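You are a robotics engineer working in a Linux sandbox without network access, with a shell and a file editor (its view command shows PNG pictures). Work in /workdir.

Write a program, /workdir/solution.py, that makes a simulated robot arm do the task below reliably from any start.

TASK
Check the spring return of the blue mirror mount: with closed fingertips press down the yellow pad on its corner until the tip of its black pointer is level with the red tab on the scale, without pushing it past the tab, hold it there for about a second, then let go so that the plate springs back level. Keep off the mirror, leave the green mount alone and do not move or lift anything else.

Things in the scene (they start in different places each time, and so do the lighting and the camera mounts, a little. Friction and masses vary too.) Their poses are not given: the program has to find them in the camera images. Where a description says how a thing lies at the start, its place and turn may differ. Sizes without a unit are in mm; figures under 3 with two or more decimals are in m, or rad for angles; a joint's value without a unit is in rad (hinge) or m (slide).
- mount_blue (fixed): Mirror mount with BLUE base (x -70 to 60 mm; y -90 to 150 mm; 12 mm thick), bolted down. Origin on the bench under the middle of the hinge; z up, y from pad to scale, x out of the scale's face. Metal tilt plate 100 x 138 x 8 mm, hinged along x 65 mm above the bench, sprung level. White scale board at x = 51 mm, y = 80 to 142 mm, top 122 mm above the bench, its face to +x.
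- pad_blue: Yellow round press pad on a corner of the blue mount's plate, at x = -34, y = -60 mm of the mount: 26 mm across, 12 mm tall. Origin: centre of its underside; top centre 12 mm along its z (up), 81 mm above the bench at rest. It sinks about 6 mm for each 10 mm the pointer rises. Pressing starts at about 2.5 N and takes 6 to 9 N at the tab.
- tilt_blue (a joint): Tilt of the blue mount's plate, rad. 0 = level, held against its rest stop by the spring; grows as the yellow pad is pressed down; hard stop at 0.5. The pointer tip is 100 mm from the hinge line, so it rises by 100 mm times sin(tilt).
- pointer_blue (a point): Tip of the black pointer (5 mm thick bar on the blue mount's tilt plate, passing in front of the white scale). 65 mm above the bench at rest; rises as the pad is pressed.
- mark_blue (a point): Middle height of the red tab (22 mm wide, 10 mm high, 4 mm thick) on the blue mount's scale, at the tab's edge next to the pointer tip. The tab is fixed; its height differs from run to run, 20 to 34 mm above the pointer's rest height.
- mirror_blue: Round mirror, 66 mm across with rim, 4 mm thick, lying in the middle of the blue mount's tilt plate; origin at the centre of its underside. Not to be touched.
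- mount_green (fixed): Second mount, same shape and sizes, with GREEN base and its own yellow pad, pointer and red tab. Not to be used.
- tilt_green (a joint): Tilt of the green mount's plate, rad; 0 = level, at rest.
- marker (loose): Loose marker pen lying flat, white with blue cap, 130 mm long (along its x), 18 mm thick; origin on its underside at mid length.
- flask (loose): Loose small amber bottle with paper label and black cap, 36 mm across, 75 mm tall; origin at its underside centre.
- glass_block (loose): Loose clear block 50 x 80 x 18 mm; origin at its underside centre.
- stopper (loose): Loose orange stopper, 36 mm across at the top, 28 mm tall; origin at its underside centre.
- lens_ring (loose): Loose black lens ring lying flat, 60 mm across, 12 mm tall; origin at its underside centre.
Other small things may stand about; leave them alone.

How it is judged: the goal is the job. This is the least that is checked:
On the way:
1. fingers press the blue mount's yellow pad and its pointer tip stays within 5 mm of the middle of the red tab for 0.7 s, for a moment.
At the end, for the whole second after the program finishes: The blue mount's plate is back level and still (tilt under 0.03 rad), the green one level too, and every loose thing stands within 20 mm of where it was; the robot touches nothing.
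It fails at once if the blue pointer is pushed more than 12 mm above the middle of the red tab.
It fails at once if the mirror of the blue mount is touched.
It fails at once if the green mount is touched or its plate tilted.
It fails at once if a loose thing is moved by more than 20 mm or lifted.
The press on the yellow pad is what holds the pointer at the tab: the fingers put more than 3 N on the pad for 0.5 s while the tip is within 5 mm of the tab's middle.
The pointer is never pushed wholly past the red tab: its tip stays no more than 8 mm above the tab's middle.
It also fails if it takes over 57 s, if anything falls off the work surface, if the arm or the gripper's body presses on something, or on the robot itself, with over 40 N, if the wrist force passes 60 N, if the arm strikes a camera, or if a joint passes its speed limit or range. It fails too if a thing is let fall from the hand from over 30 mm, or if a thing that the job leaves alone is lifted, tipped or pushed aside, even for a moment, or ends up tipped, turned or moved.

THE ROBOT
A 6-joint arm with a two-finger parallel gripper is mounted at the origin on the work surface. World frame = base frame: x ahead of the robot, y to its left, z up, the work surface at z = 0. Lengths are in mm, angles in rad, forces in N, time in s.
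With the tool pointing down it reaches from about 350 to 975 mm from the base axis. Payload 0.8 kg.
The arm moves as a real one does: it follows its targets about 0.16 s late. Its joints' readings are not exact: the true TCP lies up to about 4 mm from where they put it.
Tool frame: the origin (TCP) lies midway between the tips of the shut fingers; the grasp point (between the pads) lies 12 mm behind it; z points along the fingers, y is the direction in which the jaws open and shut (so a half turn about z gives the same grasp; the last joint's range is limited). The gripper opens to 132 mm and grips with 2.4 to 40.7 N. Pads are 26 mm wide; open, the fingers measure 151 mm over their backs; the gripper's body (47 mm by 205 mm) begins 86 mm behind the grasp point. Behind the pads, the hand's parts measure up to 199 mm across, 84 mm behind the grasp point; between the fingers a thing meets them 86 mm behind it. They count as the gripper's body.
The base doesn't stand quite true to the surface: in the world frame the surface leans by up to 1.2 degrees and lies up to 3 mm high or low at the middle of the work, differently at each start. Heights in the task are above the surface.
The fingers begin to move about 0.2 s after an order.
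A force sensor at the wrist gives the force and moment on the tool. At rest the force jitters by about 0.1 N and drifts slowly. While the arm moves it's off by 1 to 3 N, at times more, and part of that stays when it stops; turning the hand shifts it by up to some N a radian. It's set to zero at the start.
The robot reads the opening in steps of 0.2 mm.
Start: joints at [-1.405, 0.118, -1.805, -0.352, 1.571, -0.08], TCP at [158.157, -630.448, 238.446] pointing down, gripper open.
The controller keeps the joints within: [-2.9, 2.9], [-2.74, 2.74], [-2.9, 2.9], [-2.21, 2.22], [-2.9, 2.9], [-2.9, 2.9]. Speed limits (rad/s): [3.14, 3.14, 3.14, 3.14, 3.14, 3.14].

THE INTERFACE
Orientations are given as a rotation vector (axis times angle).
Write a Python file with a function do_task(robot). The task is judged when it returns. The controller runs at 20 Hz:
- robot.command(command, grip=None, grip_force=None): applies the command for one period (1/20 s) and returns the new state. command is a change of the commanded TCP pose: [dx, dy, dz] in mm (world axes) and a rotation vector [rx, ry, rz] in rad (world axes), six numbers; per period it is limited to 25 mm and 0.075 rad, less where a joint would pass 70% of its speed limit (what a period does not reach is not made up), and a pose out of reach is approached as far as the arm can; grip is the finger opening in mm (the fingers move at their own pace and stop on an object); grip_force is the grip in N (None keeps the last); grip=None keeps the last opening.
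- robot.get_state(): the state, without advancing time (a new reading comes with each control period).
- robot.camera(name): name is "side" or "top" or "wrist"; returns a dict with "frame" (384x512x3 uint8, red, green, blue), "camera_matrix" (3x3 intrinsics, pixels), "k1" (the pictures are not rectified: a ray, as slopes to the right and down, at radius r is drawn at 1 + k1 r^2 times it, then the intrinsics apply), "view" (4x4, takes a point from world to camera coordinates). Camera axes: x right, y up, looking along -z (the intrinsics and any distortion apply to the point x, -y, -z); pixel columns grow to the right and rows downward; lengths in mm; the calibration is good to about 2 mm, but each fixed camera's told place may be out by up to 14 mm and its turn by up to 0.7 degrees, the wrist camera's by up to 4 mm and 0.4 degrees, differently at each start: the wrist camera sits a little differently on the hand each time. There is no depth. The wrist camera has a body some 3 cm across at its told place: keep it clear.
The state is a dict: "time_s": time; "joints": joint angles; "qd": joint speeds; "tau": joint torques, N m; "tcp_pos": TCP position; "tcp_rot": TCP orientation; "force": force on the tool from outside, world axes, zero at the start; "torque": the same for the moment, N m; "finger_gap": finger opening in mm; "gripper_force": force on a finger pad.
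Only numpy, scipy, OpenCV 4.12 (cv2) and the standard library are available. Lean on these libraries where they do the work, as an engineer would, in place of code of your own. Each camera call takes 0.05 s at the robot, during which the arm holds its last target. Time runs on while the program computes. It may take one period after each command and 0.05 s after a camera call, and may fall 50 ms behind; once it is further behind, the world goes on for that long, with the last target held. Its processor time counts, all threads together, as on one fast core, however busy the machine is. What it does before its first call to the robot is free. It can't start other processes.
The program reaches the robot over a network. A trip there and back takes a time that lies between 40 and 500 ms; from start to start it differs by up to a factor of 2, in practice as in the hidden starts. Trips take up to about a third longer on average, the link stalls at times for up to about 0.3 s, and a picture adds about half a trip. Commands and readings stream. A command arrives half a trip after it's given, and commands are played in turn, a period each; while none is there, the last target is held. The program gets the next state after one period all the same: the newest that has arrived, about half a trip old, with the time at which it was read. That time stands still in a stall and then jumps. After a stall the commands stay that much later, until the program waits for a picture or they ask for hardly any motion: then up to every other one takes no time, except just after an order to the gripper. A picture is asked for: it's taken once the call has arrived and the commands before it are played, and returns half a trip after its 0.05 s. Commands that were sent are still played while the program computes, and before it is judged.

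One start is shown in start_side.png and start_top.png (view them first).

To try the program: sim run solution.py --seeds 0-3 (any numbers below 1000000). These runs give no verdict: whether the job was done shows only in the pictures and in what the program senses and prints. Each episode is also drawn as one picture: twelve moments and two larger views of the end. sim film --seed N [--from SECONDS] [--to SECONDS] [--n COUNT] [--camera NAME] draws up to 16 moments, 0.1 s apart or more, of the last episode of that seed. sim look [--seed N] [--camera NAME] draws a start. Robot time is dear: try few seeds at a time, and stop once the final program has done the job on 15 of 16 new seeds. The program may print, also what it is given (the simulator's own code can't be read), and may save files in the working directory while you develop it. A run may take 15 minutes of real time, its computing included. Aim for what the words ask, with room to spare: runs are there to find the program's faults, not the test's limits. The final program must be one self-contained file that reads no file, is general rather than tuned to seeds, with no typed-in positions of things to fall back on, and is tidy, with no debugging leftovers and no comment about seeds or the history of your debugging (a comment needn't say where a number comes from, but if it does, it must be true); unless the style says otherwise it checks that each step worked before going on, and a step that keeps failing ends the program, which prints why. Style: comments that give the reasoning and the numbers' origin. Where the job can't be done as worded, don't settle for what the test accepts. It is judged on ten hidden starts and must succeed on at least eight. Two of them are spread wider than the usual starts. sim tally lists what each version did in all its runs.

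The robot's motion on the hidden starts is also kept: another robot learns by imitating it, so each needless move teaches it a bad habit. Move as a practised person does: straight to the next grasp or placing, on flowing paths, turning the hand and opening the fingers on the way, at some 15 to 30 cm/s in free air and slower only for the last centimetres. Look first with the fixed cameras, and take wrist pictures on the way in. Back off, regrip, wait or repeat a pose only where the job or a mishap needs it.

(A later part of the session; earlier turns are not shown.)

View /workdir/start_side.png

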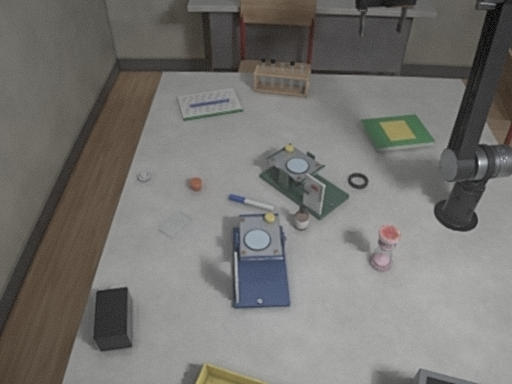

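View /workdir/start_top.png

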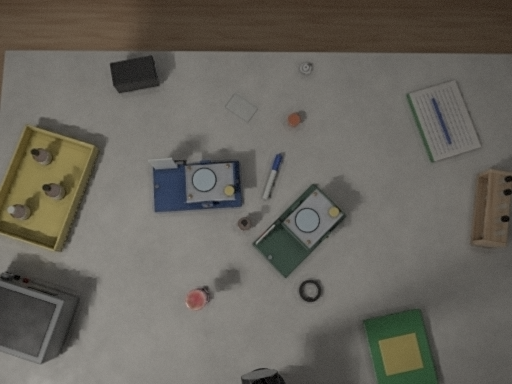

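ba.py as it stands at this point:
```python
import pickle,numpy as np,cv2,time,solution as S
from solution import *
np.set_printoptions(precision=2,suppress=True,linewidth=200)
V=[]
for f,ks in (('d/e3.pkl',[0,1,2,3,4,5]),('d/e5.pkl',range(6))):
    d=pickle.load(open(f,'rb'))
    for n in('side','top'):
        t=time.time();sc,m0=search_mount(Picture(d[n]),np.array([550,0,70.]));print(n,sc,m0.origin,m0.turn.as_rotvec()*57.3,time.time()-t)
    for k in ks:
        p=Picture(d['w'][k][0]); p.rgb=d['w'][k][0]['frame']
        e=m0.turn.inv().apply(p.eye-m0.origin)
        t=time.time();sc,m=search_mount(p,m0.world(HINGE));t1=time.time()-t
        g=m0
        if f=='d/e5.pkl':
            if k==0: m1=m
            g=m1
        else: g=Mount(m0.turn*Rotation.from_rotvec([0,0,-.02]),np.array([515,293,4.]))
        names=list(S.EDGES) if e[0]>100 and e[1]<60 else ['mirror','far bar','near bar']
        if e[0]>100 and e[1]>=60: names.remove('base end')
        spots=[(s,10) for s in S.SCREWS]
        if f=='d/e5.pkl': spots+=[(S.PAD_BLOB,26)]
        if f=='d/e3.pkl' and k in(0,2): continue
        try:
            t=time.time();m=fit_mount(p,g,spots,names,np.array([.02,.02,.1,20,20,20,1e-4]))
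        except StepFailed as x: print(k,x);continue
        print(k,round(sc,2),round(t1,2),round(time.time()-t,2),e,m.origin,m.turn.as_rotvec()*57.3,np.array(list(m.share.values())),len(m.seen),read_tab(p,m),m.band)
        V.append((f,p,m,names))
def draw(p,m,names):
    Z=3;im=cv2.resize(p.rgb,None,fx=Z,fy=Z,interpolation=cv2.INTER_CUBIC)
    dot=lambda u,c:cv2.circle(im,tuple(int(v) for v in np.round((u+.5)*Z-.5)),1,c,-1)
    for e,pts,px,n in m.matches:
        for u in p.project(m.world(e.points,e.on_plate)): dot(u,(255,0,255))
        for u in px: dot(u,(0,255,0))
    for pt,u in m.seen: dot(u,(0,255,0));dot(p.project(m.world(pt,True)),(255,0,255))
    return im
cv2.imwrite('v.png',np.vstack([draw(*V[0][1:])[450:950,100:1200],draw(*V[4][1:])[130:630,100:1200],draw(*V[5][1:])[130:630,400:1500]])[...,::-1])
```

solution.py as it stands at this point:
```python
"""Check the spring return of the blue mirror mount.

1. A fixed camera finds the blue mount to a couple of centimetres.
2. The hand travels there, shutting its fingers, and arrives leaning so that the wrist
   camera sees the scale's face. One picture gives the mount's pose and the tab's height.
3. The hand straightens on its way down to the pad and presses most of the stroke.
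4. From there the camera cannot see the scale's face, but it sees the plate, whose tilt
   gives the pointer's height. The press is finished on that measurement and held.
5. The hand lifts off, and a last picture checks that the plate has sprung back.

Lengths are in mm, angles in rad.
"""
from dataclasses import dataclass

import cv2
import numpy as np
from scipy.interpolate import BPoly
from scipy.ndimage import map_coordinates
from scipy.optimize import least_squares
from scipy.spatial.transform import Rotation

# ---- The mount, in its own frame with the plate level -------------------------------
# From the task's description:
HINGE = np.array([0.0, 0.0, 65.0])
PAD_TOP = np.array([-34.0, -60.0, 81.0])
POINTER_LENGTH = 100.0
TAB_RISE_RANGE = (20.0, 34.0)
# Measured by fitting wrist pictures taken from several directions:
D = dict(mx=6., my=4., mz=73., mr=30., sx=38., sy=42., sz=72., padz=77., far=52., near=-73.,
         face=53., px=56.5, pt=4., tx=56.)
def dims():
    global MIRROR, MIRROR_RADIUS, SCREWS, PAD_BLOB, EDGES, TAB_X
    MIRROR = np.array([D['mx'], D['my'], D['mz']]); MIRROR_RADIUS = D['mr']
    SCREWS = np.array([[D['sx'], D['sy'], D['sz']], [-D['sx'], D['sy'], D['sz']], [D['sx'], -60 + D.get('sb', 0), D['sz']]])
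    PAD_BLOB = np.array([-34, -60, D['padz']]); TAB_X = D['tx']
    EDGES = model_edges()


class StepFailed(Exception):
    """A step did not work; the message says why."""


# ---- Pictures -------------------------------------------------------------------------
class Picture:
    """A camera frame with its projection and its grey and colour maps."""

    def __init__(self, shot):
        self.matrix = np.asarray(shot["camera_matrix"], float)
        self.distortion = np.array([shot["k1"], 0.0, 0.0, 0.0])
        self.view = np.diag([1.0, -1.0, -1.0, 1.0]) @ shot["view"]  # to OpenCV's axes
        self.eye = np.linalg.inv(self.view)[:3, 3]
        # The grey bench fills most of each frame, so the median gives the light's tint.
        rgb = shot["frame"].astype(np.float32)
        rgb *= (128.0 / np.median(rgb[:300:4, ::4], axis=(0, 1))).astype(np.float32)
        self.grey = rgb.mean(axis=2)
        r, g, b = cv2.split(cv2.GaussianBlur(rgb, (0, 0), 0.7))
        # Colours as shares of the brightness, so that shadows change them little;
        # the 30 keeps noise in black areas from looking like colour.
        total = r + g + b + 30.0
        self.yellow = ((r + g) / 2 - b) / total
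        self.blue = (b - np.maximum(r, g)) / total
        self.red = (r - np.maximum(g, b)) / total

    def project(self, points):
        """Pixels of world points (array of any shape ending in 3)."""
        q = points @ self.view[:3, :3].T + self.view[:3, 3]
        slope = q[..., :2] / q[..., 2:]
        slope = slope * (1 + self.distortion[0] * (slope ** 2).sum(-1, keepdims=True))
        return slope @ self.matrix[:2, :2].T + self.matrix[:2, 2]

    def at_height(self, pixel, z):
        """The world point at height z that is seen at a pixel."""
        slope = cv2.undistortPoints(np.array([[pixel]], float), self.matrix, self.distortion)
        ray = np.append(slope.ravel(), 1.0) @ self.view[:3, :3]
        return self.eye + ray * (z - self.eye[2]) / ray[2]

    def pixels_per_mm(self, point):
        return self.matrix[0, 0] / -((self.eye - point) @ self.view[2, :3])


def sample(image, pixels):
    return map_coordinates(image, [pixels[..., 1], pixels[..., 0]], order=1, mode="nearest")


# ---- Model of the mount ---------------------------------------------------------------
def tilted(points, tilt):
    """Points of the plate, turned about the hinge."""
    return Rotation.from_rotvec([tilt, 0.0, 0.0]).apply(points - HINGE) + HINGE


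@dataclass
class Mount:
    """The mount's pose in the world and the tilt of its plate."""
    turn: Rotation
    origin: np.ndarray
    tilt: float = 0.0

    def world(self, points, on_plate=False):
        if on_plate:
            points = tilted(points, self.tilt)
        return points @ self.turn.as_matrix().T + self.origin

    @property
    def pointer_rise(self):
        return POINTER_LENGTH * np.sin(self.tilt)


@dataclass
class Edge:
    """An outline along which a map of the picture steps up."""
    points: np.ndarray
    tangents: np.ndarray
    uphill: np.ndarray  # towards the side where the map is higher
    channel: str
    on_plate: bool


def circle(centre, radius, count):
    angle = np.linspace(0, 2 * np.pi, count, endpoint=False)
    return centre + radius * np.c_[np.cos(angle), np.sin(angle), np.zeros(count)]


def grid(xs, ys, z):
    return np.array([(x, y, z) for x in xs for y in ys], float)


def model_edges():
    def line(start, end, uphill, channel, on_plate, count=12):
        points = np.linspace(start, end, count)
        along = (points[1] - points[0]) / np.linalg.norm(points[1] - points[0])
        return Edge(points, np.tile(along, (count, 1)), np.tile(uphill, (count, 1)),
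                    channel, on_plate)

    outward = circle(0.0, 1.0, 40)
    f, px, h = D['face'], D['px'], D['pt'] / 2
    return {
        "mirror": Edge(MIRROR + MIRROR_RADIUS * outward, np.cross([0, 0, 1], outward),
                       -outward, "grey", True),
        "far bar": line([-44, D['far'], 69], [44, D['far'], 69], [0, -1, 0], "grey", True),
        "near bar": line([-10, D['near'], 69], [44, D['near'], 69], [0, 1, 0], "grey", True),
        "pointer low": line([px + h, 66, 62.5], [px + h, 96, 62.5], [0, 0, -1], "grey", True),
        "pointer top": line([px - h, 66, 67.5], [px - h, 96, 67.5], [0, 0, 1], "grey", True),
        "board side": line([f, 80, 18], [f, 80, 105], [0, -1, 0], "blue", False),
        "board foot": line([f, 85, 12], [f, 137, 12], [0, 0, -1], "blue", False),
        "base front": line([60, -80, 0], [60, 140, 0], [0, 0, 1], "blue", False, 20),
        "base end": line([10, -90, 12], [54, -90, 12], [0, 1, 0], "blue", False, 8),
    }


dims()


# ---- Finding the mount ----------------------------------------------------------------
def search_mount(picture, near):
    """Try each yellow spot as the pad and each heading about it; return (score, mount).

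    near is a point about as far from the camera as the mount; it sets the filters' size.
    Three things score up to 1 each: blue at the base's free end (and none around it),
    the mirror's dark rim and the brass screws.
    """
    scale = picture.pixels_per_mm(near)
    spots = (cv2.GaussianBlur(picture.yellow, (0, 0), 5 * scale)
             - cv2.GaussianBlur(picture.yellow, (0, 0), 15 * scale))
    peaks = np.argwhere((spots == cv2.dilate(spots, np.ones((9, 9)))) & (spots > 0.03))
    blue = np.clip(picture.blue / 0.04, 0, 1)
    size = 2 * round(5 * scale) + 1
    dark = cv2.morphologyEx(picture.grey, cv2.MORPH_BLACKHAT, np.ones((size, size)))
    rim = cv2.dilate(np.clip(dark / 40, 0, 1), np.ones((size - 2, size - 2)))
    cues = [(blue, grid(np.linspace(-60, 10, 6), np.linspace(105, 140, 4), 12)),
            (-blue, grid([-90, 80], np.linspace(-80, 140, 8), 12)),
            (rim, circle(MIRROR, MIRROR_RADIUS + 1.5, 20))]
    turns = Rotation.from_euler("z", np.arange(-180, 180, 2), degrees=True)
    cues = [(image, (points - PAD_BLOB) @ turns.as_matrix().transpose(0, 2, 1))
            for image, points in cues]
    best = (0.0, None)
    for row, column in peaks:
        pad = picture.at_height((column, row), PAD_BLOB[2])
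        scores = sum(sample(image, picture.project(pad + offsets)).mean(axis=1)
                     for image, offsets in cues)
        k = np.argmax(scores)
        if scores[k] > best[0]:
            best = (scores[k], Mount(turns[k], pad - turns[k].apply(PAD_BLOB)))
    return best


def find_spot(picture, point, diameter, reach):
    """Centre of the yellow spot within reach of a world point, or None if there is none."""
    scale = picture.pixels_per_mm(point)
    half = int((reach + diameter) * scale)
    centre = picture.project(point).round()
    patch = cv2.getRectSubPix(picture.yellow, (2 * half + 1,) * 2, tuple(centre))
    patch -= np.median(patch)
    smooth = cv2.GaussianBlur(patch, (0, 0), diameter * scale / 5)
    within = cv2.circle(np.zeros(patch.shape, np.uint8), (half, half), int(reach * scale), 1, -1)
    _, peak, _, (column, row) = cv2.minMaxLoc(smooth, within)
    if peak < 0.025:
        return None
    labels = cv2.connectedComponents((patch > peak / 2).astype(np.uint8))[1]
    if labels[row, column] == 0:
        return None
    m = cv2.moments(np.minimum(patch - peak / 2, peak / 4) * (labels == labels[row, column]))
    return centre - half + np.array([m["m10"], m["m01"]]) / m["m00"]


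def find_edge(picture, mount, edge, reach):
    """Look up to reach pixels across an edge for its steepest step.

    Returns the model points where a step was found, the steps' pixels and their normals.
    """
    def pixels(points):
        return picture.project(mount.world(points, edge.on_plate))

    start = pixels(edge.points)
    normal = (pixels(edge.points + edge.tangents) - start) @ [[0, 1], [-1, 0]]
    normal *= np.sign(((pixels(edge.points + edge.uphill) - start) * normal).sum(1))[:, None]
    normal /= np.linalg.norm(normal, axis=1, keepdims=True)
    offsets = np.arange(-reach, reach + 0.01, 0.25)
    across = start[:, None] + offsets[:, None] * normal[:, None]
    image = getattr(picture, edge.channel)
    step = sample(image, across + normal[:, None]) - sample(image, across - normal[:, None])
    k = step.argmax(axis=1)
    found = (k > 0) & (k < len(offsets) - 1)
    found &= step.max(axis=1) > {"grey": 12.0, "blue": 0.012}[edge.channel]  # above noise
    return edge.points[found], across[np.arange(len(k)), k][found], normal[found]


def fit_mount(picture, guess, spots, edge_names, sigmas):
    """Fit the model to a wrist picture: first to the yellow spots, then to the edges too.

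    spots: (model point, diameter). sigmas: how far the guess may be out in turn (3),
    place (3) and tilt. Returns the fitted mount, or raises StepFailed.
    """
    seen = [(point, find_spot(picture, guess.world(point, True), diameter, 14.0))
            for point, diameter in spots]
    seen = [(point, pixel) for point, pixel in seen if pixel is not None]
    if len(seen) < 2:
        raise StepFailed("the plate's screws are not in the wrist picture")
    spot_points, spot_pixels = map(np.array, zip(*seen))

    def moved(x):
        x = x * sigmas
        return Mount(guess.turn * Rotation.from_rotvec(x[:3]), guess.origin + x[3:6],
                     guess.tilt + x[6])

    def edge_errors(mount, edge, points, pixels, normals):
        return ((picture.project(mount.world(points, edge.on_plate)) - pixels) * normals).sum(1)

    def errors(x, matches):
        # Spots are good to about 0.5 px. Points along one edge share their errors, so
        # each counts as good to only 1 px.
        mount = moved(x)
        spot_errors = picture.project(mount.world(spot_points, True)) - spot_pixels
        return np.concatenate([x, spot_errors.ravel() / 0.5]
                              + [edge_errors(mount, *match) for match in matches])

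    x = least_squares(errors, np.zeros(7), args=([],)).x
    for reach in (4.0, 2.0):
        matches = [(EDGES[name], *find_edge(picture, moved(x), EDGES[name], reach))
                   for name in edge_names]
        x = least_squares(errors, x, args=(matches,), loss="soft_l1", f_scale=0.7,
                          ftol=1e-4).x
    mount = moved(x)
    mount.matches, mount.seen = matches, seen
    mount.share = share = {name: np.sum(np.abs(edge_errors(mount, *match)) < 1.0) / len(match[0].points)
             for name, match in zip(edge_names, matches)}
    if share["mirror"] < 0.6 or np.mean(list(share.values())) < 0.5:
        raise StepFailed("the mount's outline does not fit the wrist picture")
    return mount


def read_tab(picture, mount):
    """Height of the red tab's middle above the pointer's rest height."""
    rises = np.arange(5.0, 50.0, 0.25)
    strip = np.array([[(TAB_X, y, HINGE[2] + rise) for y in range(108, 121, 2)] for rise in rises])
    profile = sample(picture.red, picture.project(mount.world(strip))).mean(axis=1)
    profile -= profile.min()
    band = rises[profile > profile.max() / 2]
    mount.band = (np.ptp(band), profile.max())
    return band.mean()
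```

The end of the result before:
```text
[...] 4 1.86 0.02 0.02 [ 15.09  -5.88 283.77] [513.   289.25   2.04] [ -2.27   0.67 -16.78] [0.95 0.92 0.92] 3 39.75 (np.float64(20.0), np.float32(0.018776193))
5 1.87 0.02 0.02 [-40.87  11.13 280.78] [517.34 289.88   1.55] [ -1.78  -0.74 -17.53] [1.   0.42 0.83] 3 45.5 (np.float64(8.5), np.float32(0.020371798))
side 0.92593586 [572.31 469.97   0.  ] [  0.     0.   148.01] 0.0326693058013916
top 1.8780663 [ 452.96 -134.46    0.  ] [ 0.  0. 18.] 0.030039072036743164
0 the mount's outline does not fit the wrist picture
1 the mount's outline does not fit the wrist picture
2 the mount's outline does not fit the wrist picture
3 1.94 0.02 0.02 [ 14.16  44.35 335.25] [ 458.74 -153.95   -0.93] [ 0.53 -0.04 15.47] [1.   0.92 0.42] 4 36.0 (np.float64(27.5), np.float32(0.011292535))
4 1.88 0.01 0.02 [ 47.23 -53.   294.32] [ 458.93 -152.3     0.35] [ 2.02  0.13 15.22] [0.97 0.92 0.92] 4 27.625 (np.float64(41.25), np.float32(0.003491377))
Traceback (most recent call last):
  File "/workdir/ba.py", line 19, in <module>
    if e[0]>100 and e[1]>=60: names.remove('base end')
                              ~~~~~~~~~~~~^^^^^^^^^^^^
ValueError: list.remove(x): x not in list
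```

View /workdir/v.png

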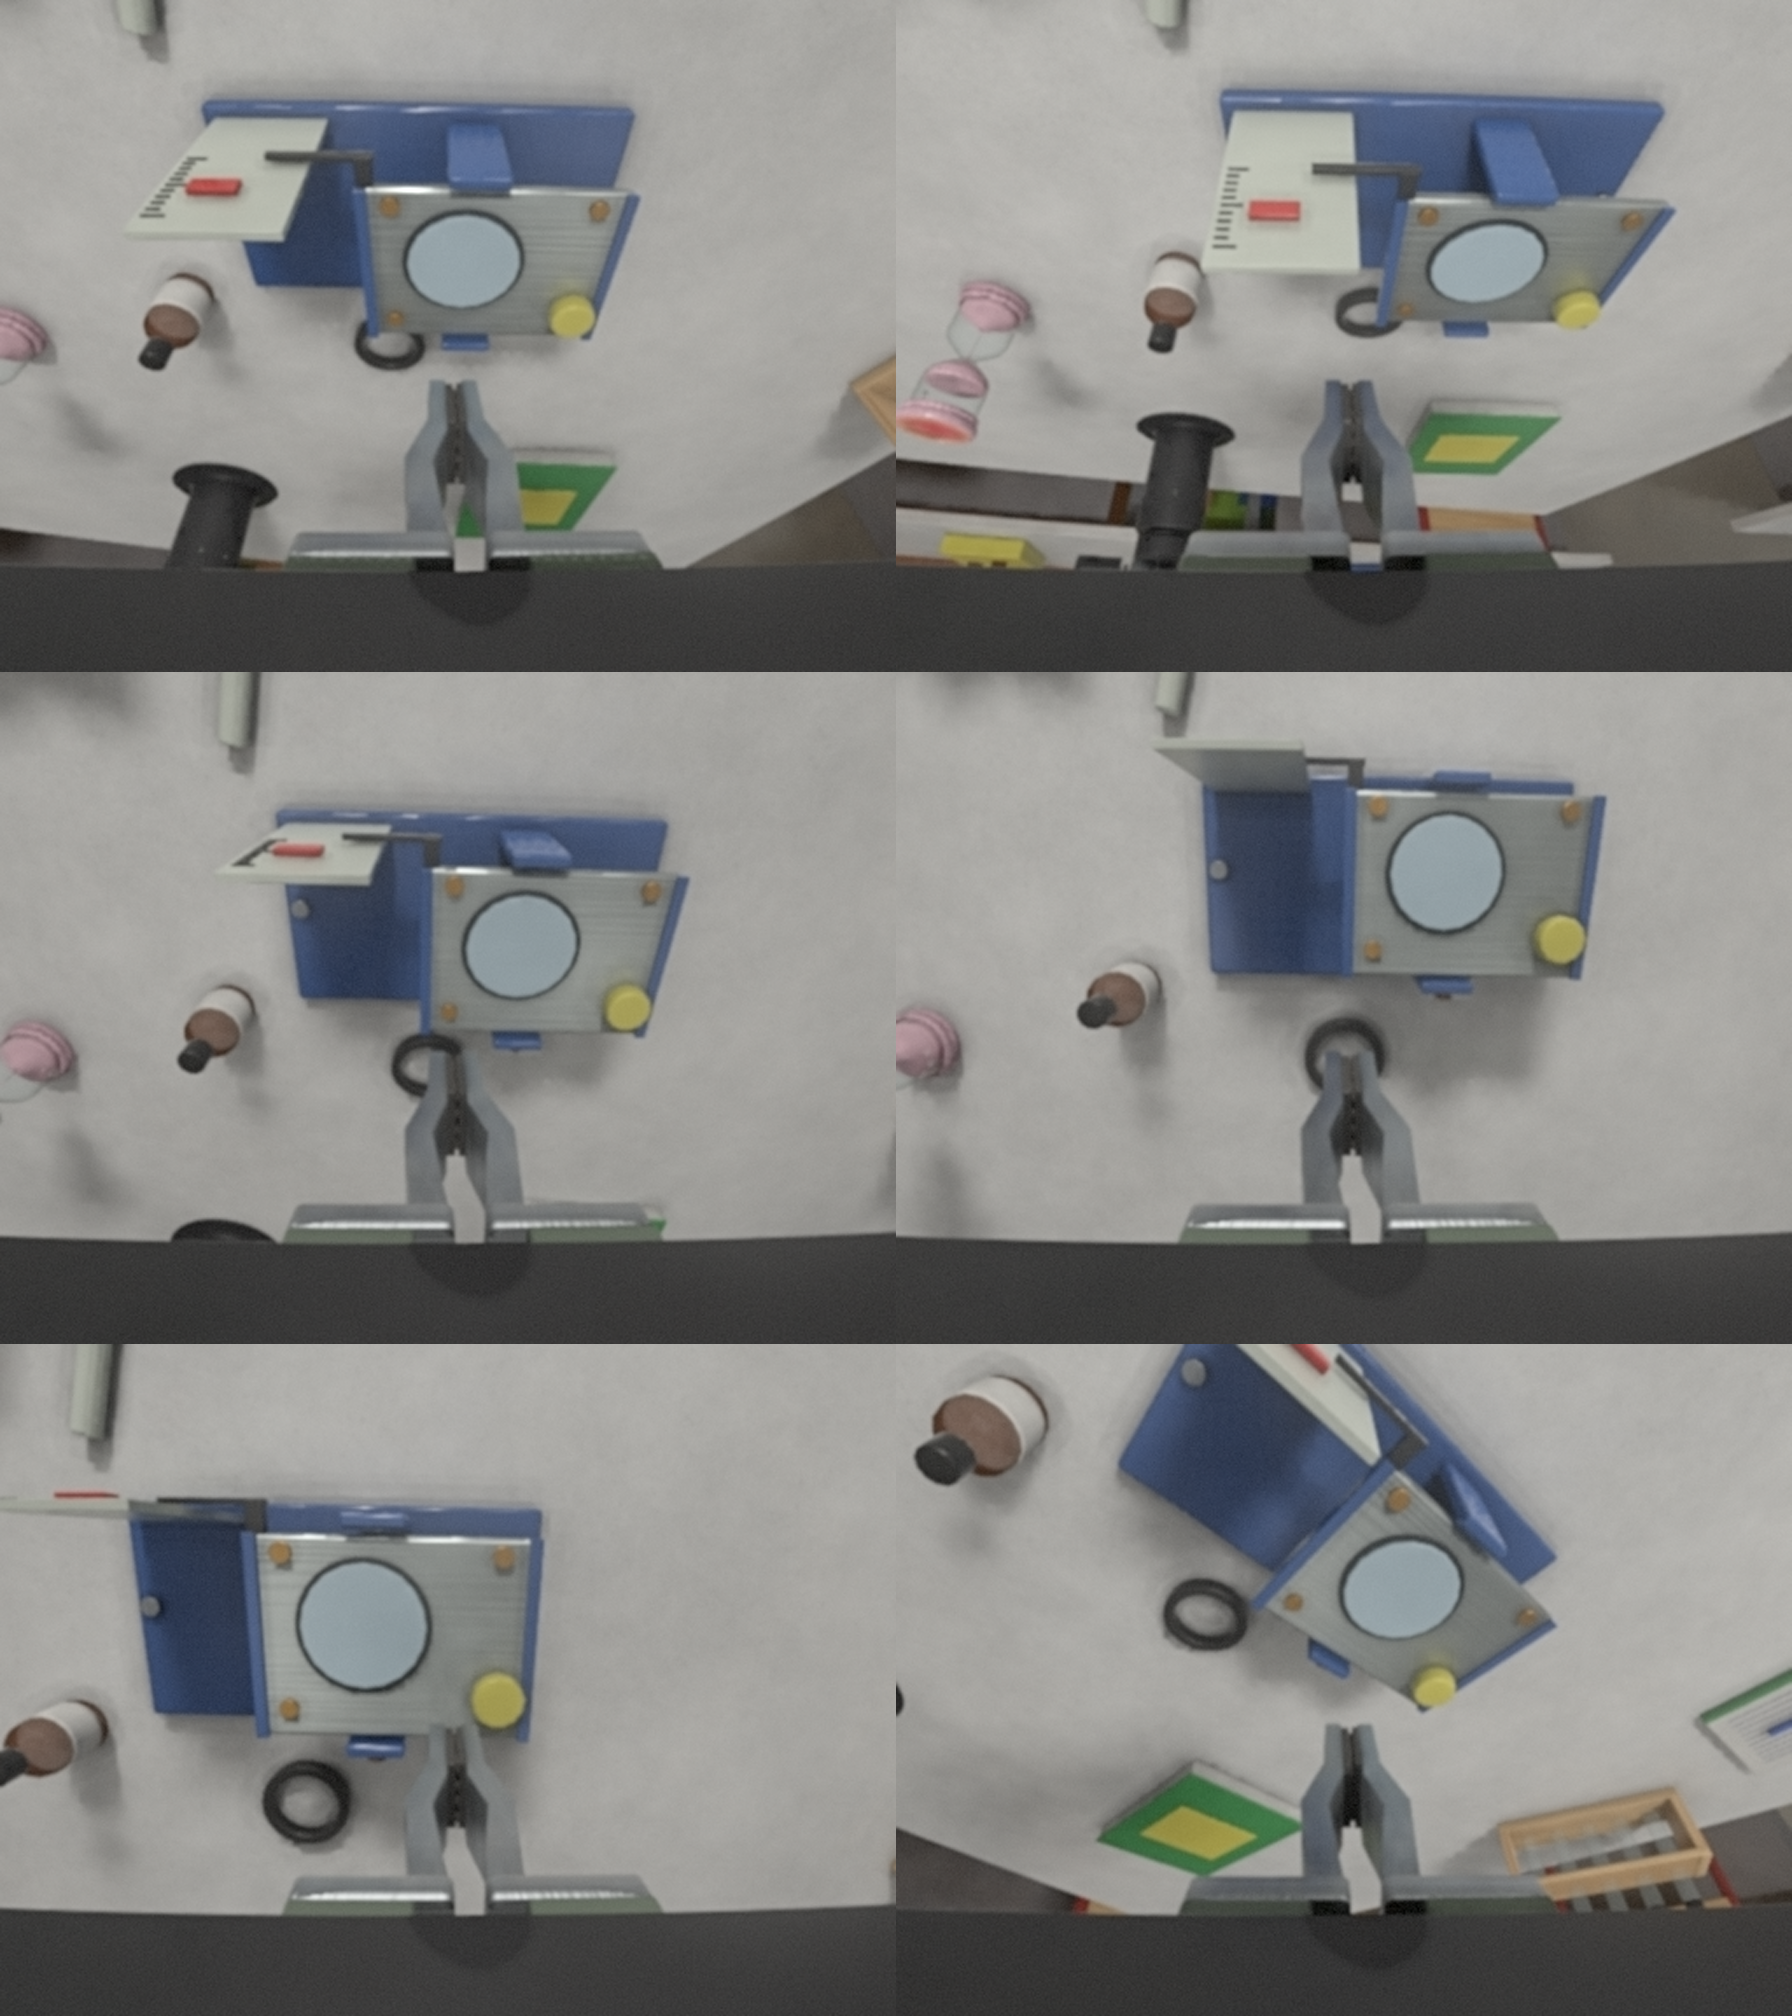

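```bash
cd /workdir; sed -i 's/if share\["mirror"\] < 0.6 or np.mean(list(share.values())) < 0.5:/if D.get("chk") and (share["mirror"] < 0.6 or np.mean(list(share.values())) < 0.5):/' solution.py; sed -i "s/if e\[0\]>100 and e\[1\]<60 else/if e[0]>100 else/" ba.py; python3 ba.py
```

View /workdir/v.png

```text
side 1.6668893 [515.83 302.63   0.  ] [  0.   0. -14.] 0.0250394344329834
top 1.8611538 [529.87 295.59   0.  ] [  0.   0. -14.] 0.023198604583740234
1 1.36 0.03 0.03 [209.15 -25.36 282.68] [516.41 295.16   6.6 ] [  2.23   0.89 -18.48] [0.38 0.75 0.5  1.   0.   0.83 0.08 1.   0.38] 3 19.625 (np.float64(12.25), np.float32(0.20385514))
3 1.86 0.02 0.01 [ 42.98 -59.58 307.6 ] [513.73 292.46   4.84] [ -0.25  -0.7  -17.72] [1.   0.67 1.  ] 3 16.25 (np.float64(17.5), np.float32(0.0076447963))
4 1.86 0.02 0.02 [ 15.09  -5.88 283.77] [513.   289.25   2.04] [ -2.27   0.67 -16.78] [0.95 0.92 0.92] 3 39.75 (np.float64(20.0), np.float32(0.018776193))
5 1.87 0.01 0.02 [-40.87  11.13 280.78] [517.34 289.88   1.55] [ -1.78  -0.74 -17.53] [1.   0.42 0.83] 3 45.5 (np.float64(8.5), np.float32(0.020371798))
side 0.92593586 [572.31 469.97   0.  ] [  0.     0.   148.01] 0.030797958374023438
top 1.8780663 [ 452.96 -134.46    0.  ] [ 0.  0. 18.] 0.027821779251098633
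0 1.44 0.02 0.02 [166.35  -8.74 272.91] [ 462.03 -151.41    0.76] [ 1.9  -0.54 12.85] [0.7  0.17 0.75 0.33 0.   0.   0.58 0.4  0.62] 4 23.0 (np.float64(12.5), np.float32(0.25059953))
1 1.27 0.02 0.03 [204.9   59.98 245.05] [ 461.33 -150.89    2.64] [ 1.05  1.3  14.23] [0.78 0.08 0.83 0.   0.   0.   0.   1.   1.  ] 4 23.875 (np.float64(11.25), np.float32(0.23044324))
2 1.96 0.02 0.03 [117.4   24.72 309.58] [ 461.42 -151.18    0.99] [ 2.08 -1.   14.2 ] [0.78 0.67 1.   0.   0.   0.25 0.   0.95 0.5 ] 4 13.125 (np.float64(16.25), np.float32(0.17828959))
3 1.94 0.01 0.01 [ 14.16  44.35 335.25] [ 458.74 -153.95   -0.93] [ 0.53 -0.04 15.47] [1.   0.92 0.42] 4 36.0 (np.float64(27.5), np.float32(0.011292535))
4 1.88 0.01 0.02 [ 47.23 -53.   294.32] [ 458.93 -152.3     0.35] [ 2.02  0.13 15.22] [0.97 0.92 0.92] 4 27.625 (np.float64(41.25), np.float32(0.003491377))
5 1.85 0.03 0.02 [100.08 101.34 272.64] [ 461.04 -153.49    0.04] [ 1.04 -1.15 15.16] [0.75 1.   0.42 0.   0.   0.   0.   0.6 ] 4 8.875 (np.float64(7.75), np.float32(0.11402596))
```

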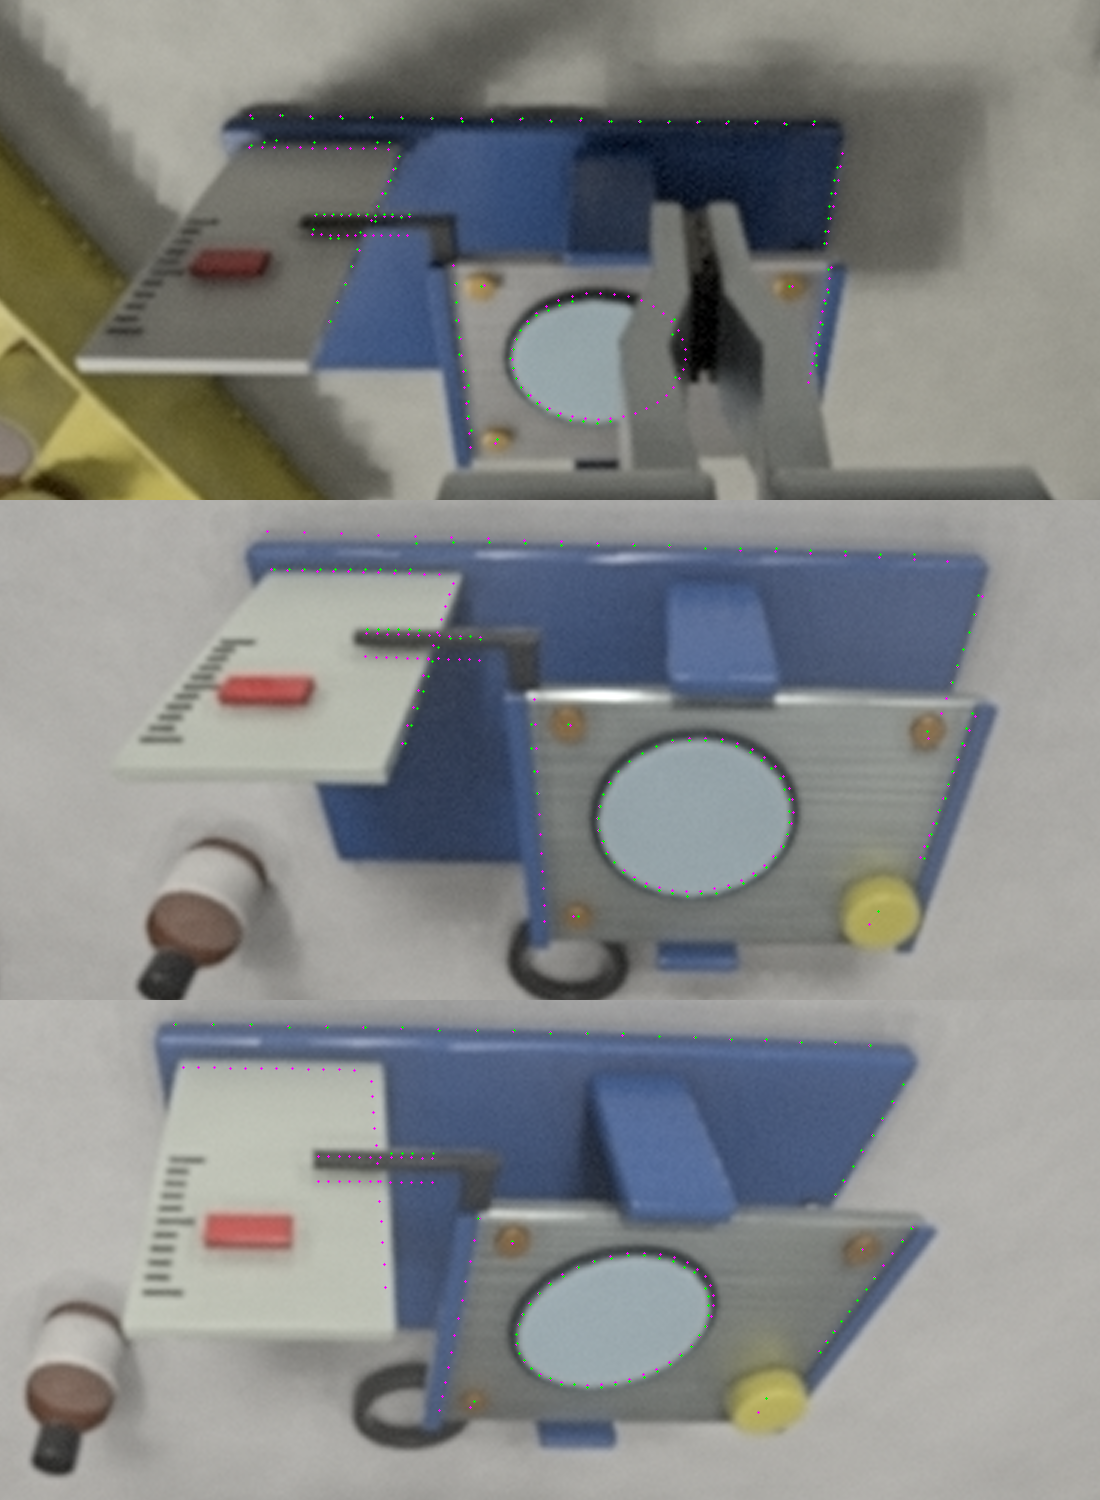

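```bash
cd /workdir; cat > ba0.py <<'E'
exec(open('ba.py').read().split('def draw')[0].replace('print(','(lambda *a:0)('))
W=[v for v in V if v[0]=='d/e5.pkl']
q=lambda k,x,y:np.array([(x-896*(k%2)+.5)/1.75-.5,(y-672*(k//2)+.5)/1.75-.5])
obs={'ff':{0:(213,119),1:(1234,112),2:(286,826)},'fn':{0:(329,119),1:(1353,114),2:(392,828)},
'tf':{0:(127,233),1:(1203,267),2:(219,871)},'tn':{0:(283,236),1:(1360,269),2:(372,876)},
'bb':{0:(255,285),2:(303,997),3:(1212,971),4:(156,1713),5:(1119,1466)},
'bf':{0:(203,109),1:(1220,101),2:(276,818)},'bn':{0:(634,117),1:(1664,114),2:(667,828),5:(1556,1558)},
'tip':{0:(265,156),1:(1313,168),2:(343,836),5:(1337,1358)},'tab':{0:(214,187),1:(1274,210),2:(298,850)},
'mir':{0:(464,260),1:(1487,263),2:(521,945),3:(1446,872),4:(364,1624),5:(1401,1587)}}
obs={n:{k:q(k,*u) for k,u in o.items()} for n,o in obs.items()}
for i,n in enumerate(['A','C','B','pad']): obs[n]={k:W[k][2].seen[i][1] for k in range(6)}
known={'bb':[-70,150,12],'bf':[60,150,12],'bn':[60,-90,12],'pad':[-34,-60,77],'tf':[53,142,122],'tn':[53,80,122]}
N=list(obs);m0=W[0][2]
def res(x):
    r=[];P=x[42:].reshape(-1,3)
    for k in range(6):
        d=x[6*k:6*k+6];r+=[d[:3]/.003,d[3:]/1.];d=d+x[36:42]
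        m=Mount(m0.turn*Rotation.from_rotvec(d[:3]),m0.origin+d[3:])
        for n,p in zip(N,P):
            if k in obs[n]: r.append((W[k][1].project(m.world(p))-obs[n][k])/.4)
    for n,p in zip(N,P):
        if n in known: r.append((p-known[n])/1.5)
    return np.concatenate(r)
s=least_squares(res,np.r_[np.zeros(42),np.tile([0,0,50.],len(N))]);print(s.cost)
for n,p in zip(N,s.x[42:].reshape(-1,3)):print(n,p)
print(s.x[:42].reshape(-1,6)*[57,57,57,1,1,1])
E
python3 ba0.py
```

```text
59.827123603838324
ff [ 53.42 143.36  13.92]
fn [53.11 79.86 12.8 ]
tf [ 53.67 141.48 123.45]
tn [ 53.13  80.17 123.69]
bb [-67.59 148.74  11.45]
bf [ 57.34 149.95   9.97]
bn [ 58.52 -88.58  12.48]
tip [ 57.92 100.14  67.11]
tab [ 56.45 116.14  93.54]
mir [ 2.13  5.28 70.85]
A [35.1  43.66 72.01]
C [-41.32  43.64  71.58]
B [ 35.07 -59.61  72.11]
pad [-33.07 -59.78  75.93]
[[ 0.07 -0.26 -0.14  0.33  0.4  -0.01]
 [-0.18 -0.01 -0.    0.02 -0.35  0.56]
 [ 0.07  0.4  -0.09 -0.76  0.   -0.33]
 [ 0.04  0.    0.    0.19  0.12 -0.33]
 [-0.05  0.06  0.03  0.02  0.77  0.31]
 [ 0.04 -0.19  0.21  0.2  -0.95 -0.2 ]
 [-1.41  1.78  2.04  0.06 -4.02 -3.35]]
```

```bash
cd /workdir; python3 - <<'E'
s=open('solution.py').read()
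a=s.index("D = dict(");b=s.index("def dims")
s=s[:a]+"""D = dict(mx=2., my=5., mz=71., mr=30., sx=35., sx2=-41., sy=43.6, sb=-60., sz=72., padz=76., far=52., near=-73.,
         face=53., px=58.5, pt=3., tx=56., bf=60., bb=-70., be=-90., bs=80.)
"""+s[b:]
s=s.replace("[-D['sx'], D['sy']","[D['sx2'], D['sy']").replace("-60 + D.get('sb', 0)","D['sb']")
s=s.replace("[-44, D['far'], 69], [44,","[-46, D['far'], 69], [40,").replace("[44, D['near']","[40, D['near']")
s=s.replace("[f, 80, 18], [f, 80, 105]","[f, D['bs'], 18], [f, D['bs'], 85]").replace("[60, -80, 0], [60, 140, 0]","[D['bf'], -80, 0], [D['bf'], 140, 0]")
s=s.replace("""line([10, -90, 12], [54, -90, 12], [0, 1, 0], "blue", False, 8),""","""line([25, D['be'], 12], [54, D['be'], 12], [0, 1, 0], "blue", False, 8),
        "base back": line([D['bb'], 110, 12], [D['bb'], 145, 12], [1, 0, 0], "blue", False, 8),""")
open('solution.py','w').write(s)
E
cat > ba1.py <<'E'
import pickle,numpy as np,cv2,time,solution as S
from solution import *
np.set_printoptions(precision=2,suppress=True,linewidth=200)
PL=['mirror','far bar','near bar'];ALL=list(S.EDGES)
wo=lambda *x:[n for n in ALL if n not in x]
cfg=[('d/e3.pkl',1,wo('near bar','base back')),('d/e3.pkl',3,PL+['base back']),('d/e3.pkl',4,PL+['base back']),('d/e3.pkl',5,PL),
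('d/e5.pkl',0,ALL),('d/e5.pkl',1,wo('base back','far bar')),('d/e5.pkl',2,ALL),('d/e5.pkl',3,PL+['base back']),('d/e5.pkl',4,PL+['base back']),('d/e5.pkl',5,wo('base end','far bar'))]
G={'d/e3.pkl':Mount(Rotation.from_rotvec([0,0,-.305]),np.array([517,292,4.])),'d/e5.pkl':Mount(Rotation.from_rotvec([0,0,.27]),np.array([461,-153,0.]))}
keys=[k for k in S.D if k not in('tx',)];D0=dict(S.D)
sig={k:5 for k in keys};sig.update(bf=.7,bb=.7,be=.7,bs=.7,padz=1,face=1.5,mz=1.5)
for it in range(4):
    V=[]
    for f,k,names in cfg:
        d=pickle.load(open(f,'rb'));p=Picture(d['w'][k][0]); p.rgb=d['w'][k][0]['frame']
        spots=[(s,10) for s in S.SCREWS]+([(S.PAD_BLOB,26)] if f=='d/e5.pkl' else [])
        m=fit_mount(p,G[f],spots,names,np.array([.02,.02,.1,20,20,20,1e-4]));V.append((f,p,m,names))
        if it==3: print(k,m.origin,m.turn.as_rotvec()*57.3,np.array(list(m.share.values())),len(m.seen),read_tab(p,m),np.array(m.band))
    if it==3:break
    idx=[[np.array([np.argmin(np.linalg.norm(e.points-q,axis=1)) for q in pts],int) for e,pts,_,_ in v[2].matches] for v in V]
    def res(x):
        S.D.update(zip(keys,x[72:]));S.dims();r=[np.array([(S.D[k]-D0[k])/sig[k] for k in keys])]
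        for i,(f,p,m,names) in enumerate(V):
            d=x[12+6*i:18+6*i];r+=[d[:3]/.003,d[3:]/1.5];d=d+(x[:6] if f=='d/e3.pkl' else x[6:12])
            M=Mount(G[f].turn*Rotation.from_rotvec(d[:3]),G[f].origin+d[3:])
            for P,(_,u) in zip(list(S.SCREWS)+[S.PAD_BLOB],m.seen): r.append((p.project(M.world(P))-u)/.4)
            for n,ix,(e,pts,px,nr) in zip(names,idx[i],m.matches): r.append(((p.project(M.world(S.EDGES[n].points[ix]))-px)*nr).sum(1)/.7)
        return np.concatenate(r)
    s=least_squares(res,np.r_[np.zeros(72),[S.D[k] for k in keys]],loss='soft_l1',x_scale='jac',max_nfev=40);res(s.x)
    print(s.cost,{k:round(float(v),1) for k,v in S.D.items()});print(s.x[:12].reshape(2,6)*[57,57,57,1,1,1])
exec('def draw'+open('ba.py').read().split('def draw')[1])
E
python3 ba1.py
```

View /workdir/v.png

```text
198.96260330560423 {'mx': 0.1, 'my': 5.7, 'mz': 72.9, 'mr': 30.2, 'sx': 34.3, 'sx2': -42.3, 'sy': 43.9, 'sb': -59.7, 'sz': 71.5, 'padz': 75.6, 'far': 53.6, 'near': -72.2, 'face': 53.2, 'px': 55.8, 'pt': 2.3, 'tx': 56.0, 'bf': 58.0, 'bb': -69.5, 'be': -87.7, 'bs': 79.8}
[[ 0.38  0.82  0.41  0.67 -1.72 -1.75]
 [ 0.32  0.52 -0.71  2.44 -2.34 -2.54]]
222.98793364578896 {'mx': 0.2, 'my': 5.7, 'mz': 73.3, 'mr': 30.1, 'sx': 34.4, 'sx2': -42.2, 'sy': 43.8, 'sb': -59.5, 'sz': 71.8, 'padz': 75.6, 'far': 54.0, 'near': -72.0, 'face': 53.3, 'px': 55.6, 'pt': 2.3, 'tx': 56.0, 'bf': 57.6, 'bb': -69.9, 'be': -87.3, 'bs': 79.4}
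[[ 0.06  0.56  0.38  0.85 -2.2  -1.77]
 [ 0.19  0.34 -0.66  2.8  -2.24 -2.38]]
214.99585668875636 {'mx': 0.2, 'my': 5.7, 'mz': 73.2, 'mr': 30.1, 'sx': 34.4, 'sx2': -42.2, 'sy': 43.8, 'sb': -59.5, 'sz': 71.8, 'padz': 75.6, 'far': 54.1, 'near': -72.0, 'face': 53.3, 'px': 55.7, 'pt': 2.3, 'tx': 56.0, 'bf': 57.6, 'bb': -69.8, 'be': -87.2, 'bs': 79.4}
[[ 0.08  0.61  0.39  0.76 -2.11 -1.67]
 [ 0.19  0.34 -0.65  2.79 -2.26 -2.4 ]]
1 [517.09 292.4    3.08] [  0.7    0.25 -17.36] [0.68 0.83 0.92 1.   0.5  1.   0.95 1.  ] 3 22.75 [12.   0.2]
3 [516.75 290.85   2.78] [  0.55   0.65 -17.01] [1.   0.83 1.   0.88] 3 25.625 [29.75  0.15]
4 [516.54 287.26   0.88] [ -1.36   1.75 -16.98] [0.97 0.25 1.   1.  ] 3 41.5 [16.5   0.01]
5 [521.94 287.93   1.15] [ -0.67  -0.36 -17.39] [1.   0.   0.92] 3 40.5 [18.5   0.02]
0 [ 463.96 -155.49   -2.65] [-0.23  0.25 14.9 ] [1.   0.33 1.   0.58 0.5  0.83 1.   1.   1.   1.  ] 4 28.875 [13.25  0.25]
1 [ 462.86 -155.92   -1.83] [-0.19  1.02 14.96] [1.   0.58 0.75 0.5  0.92 1.   1.   1.  ] 4 29.125 [11.25  0.23]
2 [ 463.9  -154.88   -2.72] [ 0.28  0.17 14.7 ] [1.   1.   1.   1.   0.5  0.67 1.   0.9  0.88 1.  ] 4 29.875 [19.25  0.17]
3 [ 464.19 -154.63   -3.35] [ 0.58  0.13 14.99] [1.   0.83 0.42 1.  ] 4 38.25 [23.    0.01]
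4 [ 464.36 -152.74   -1.99] [ 1.49 -0.07 14.6 ] [1.   1.   0.83 1.  ] 4 32.75 [24.5   0.12]
5 [ 463.94 -156.08   -1.94] [ 0.28  0.32 14.81] [1.   0.5  1.   0.5  0.58 0.25 0.75 1.  ] 4 23.125 [36.25  0.17]
```

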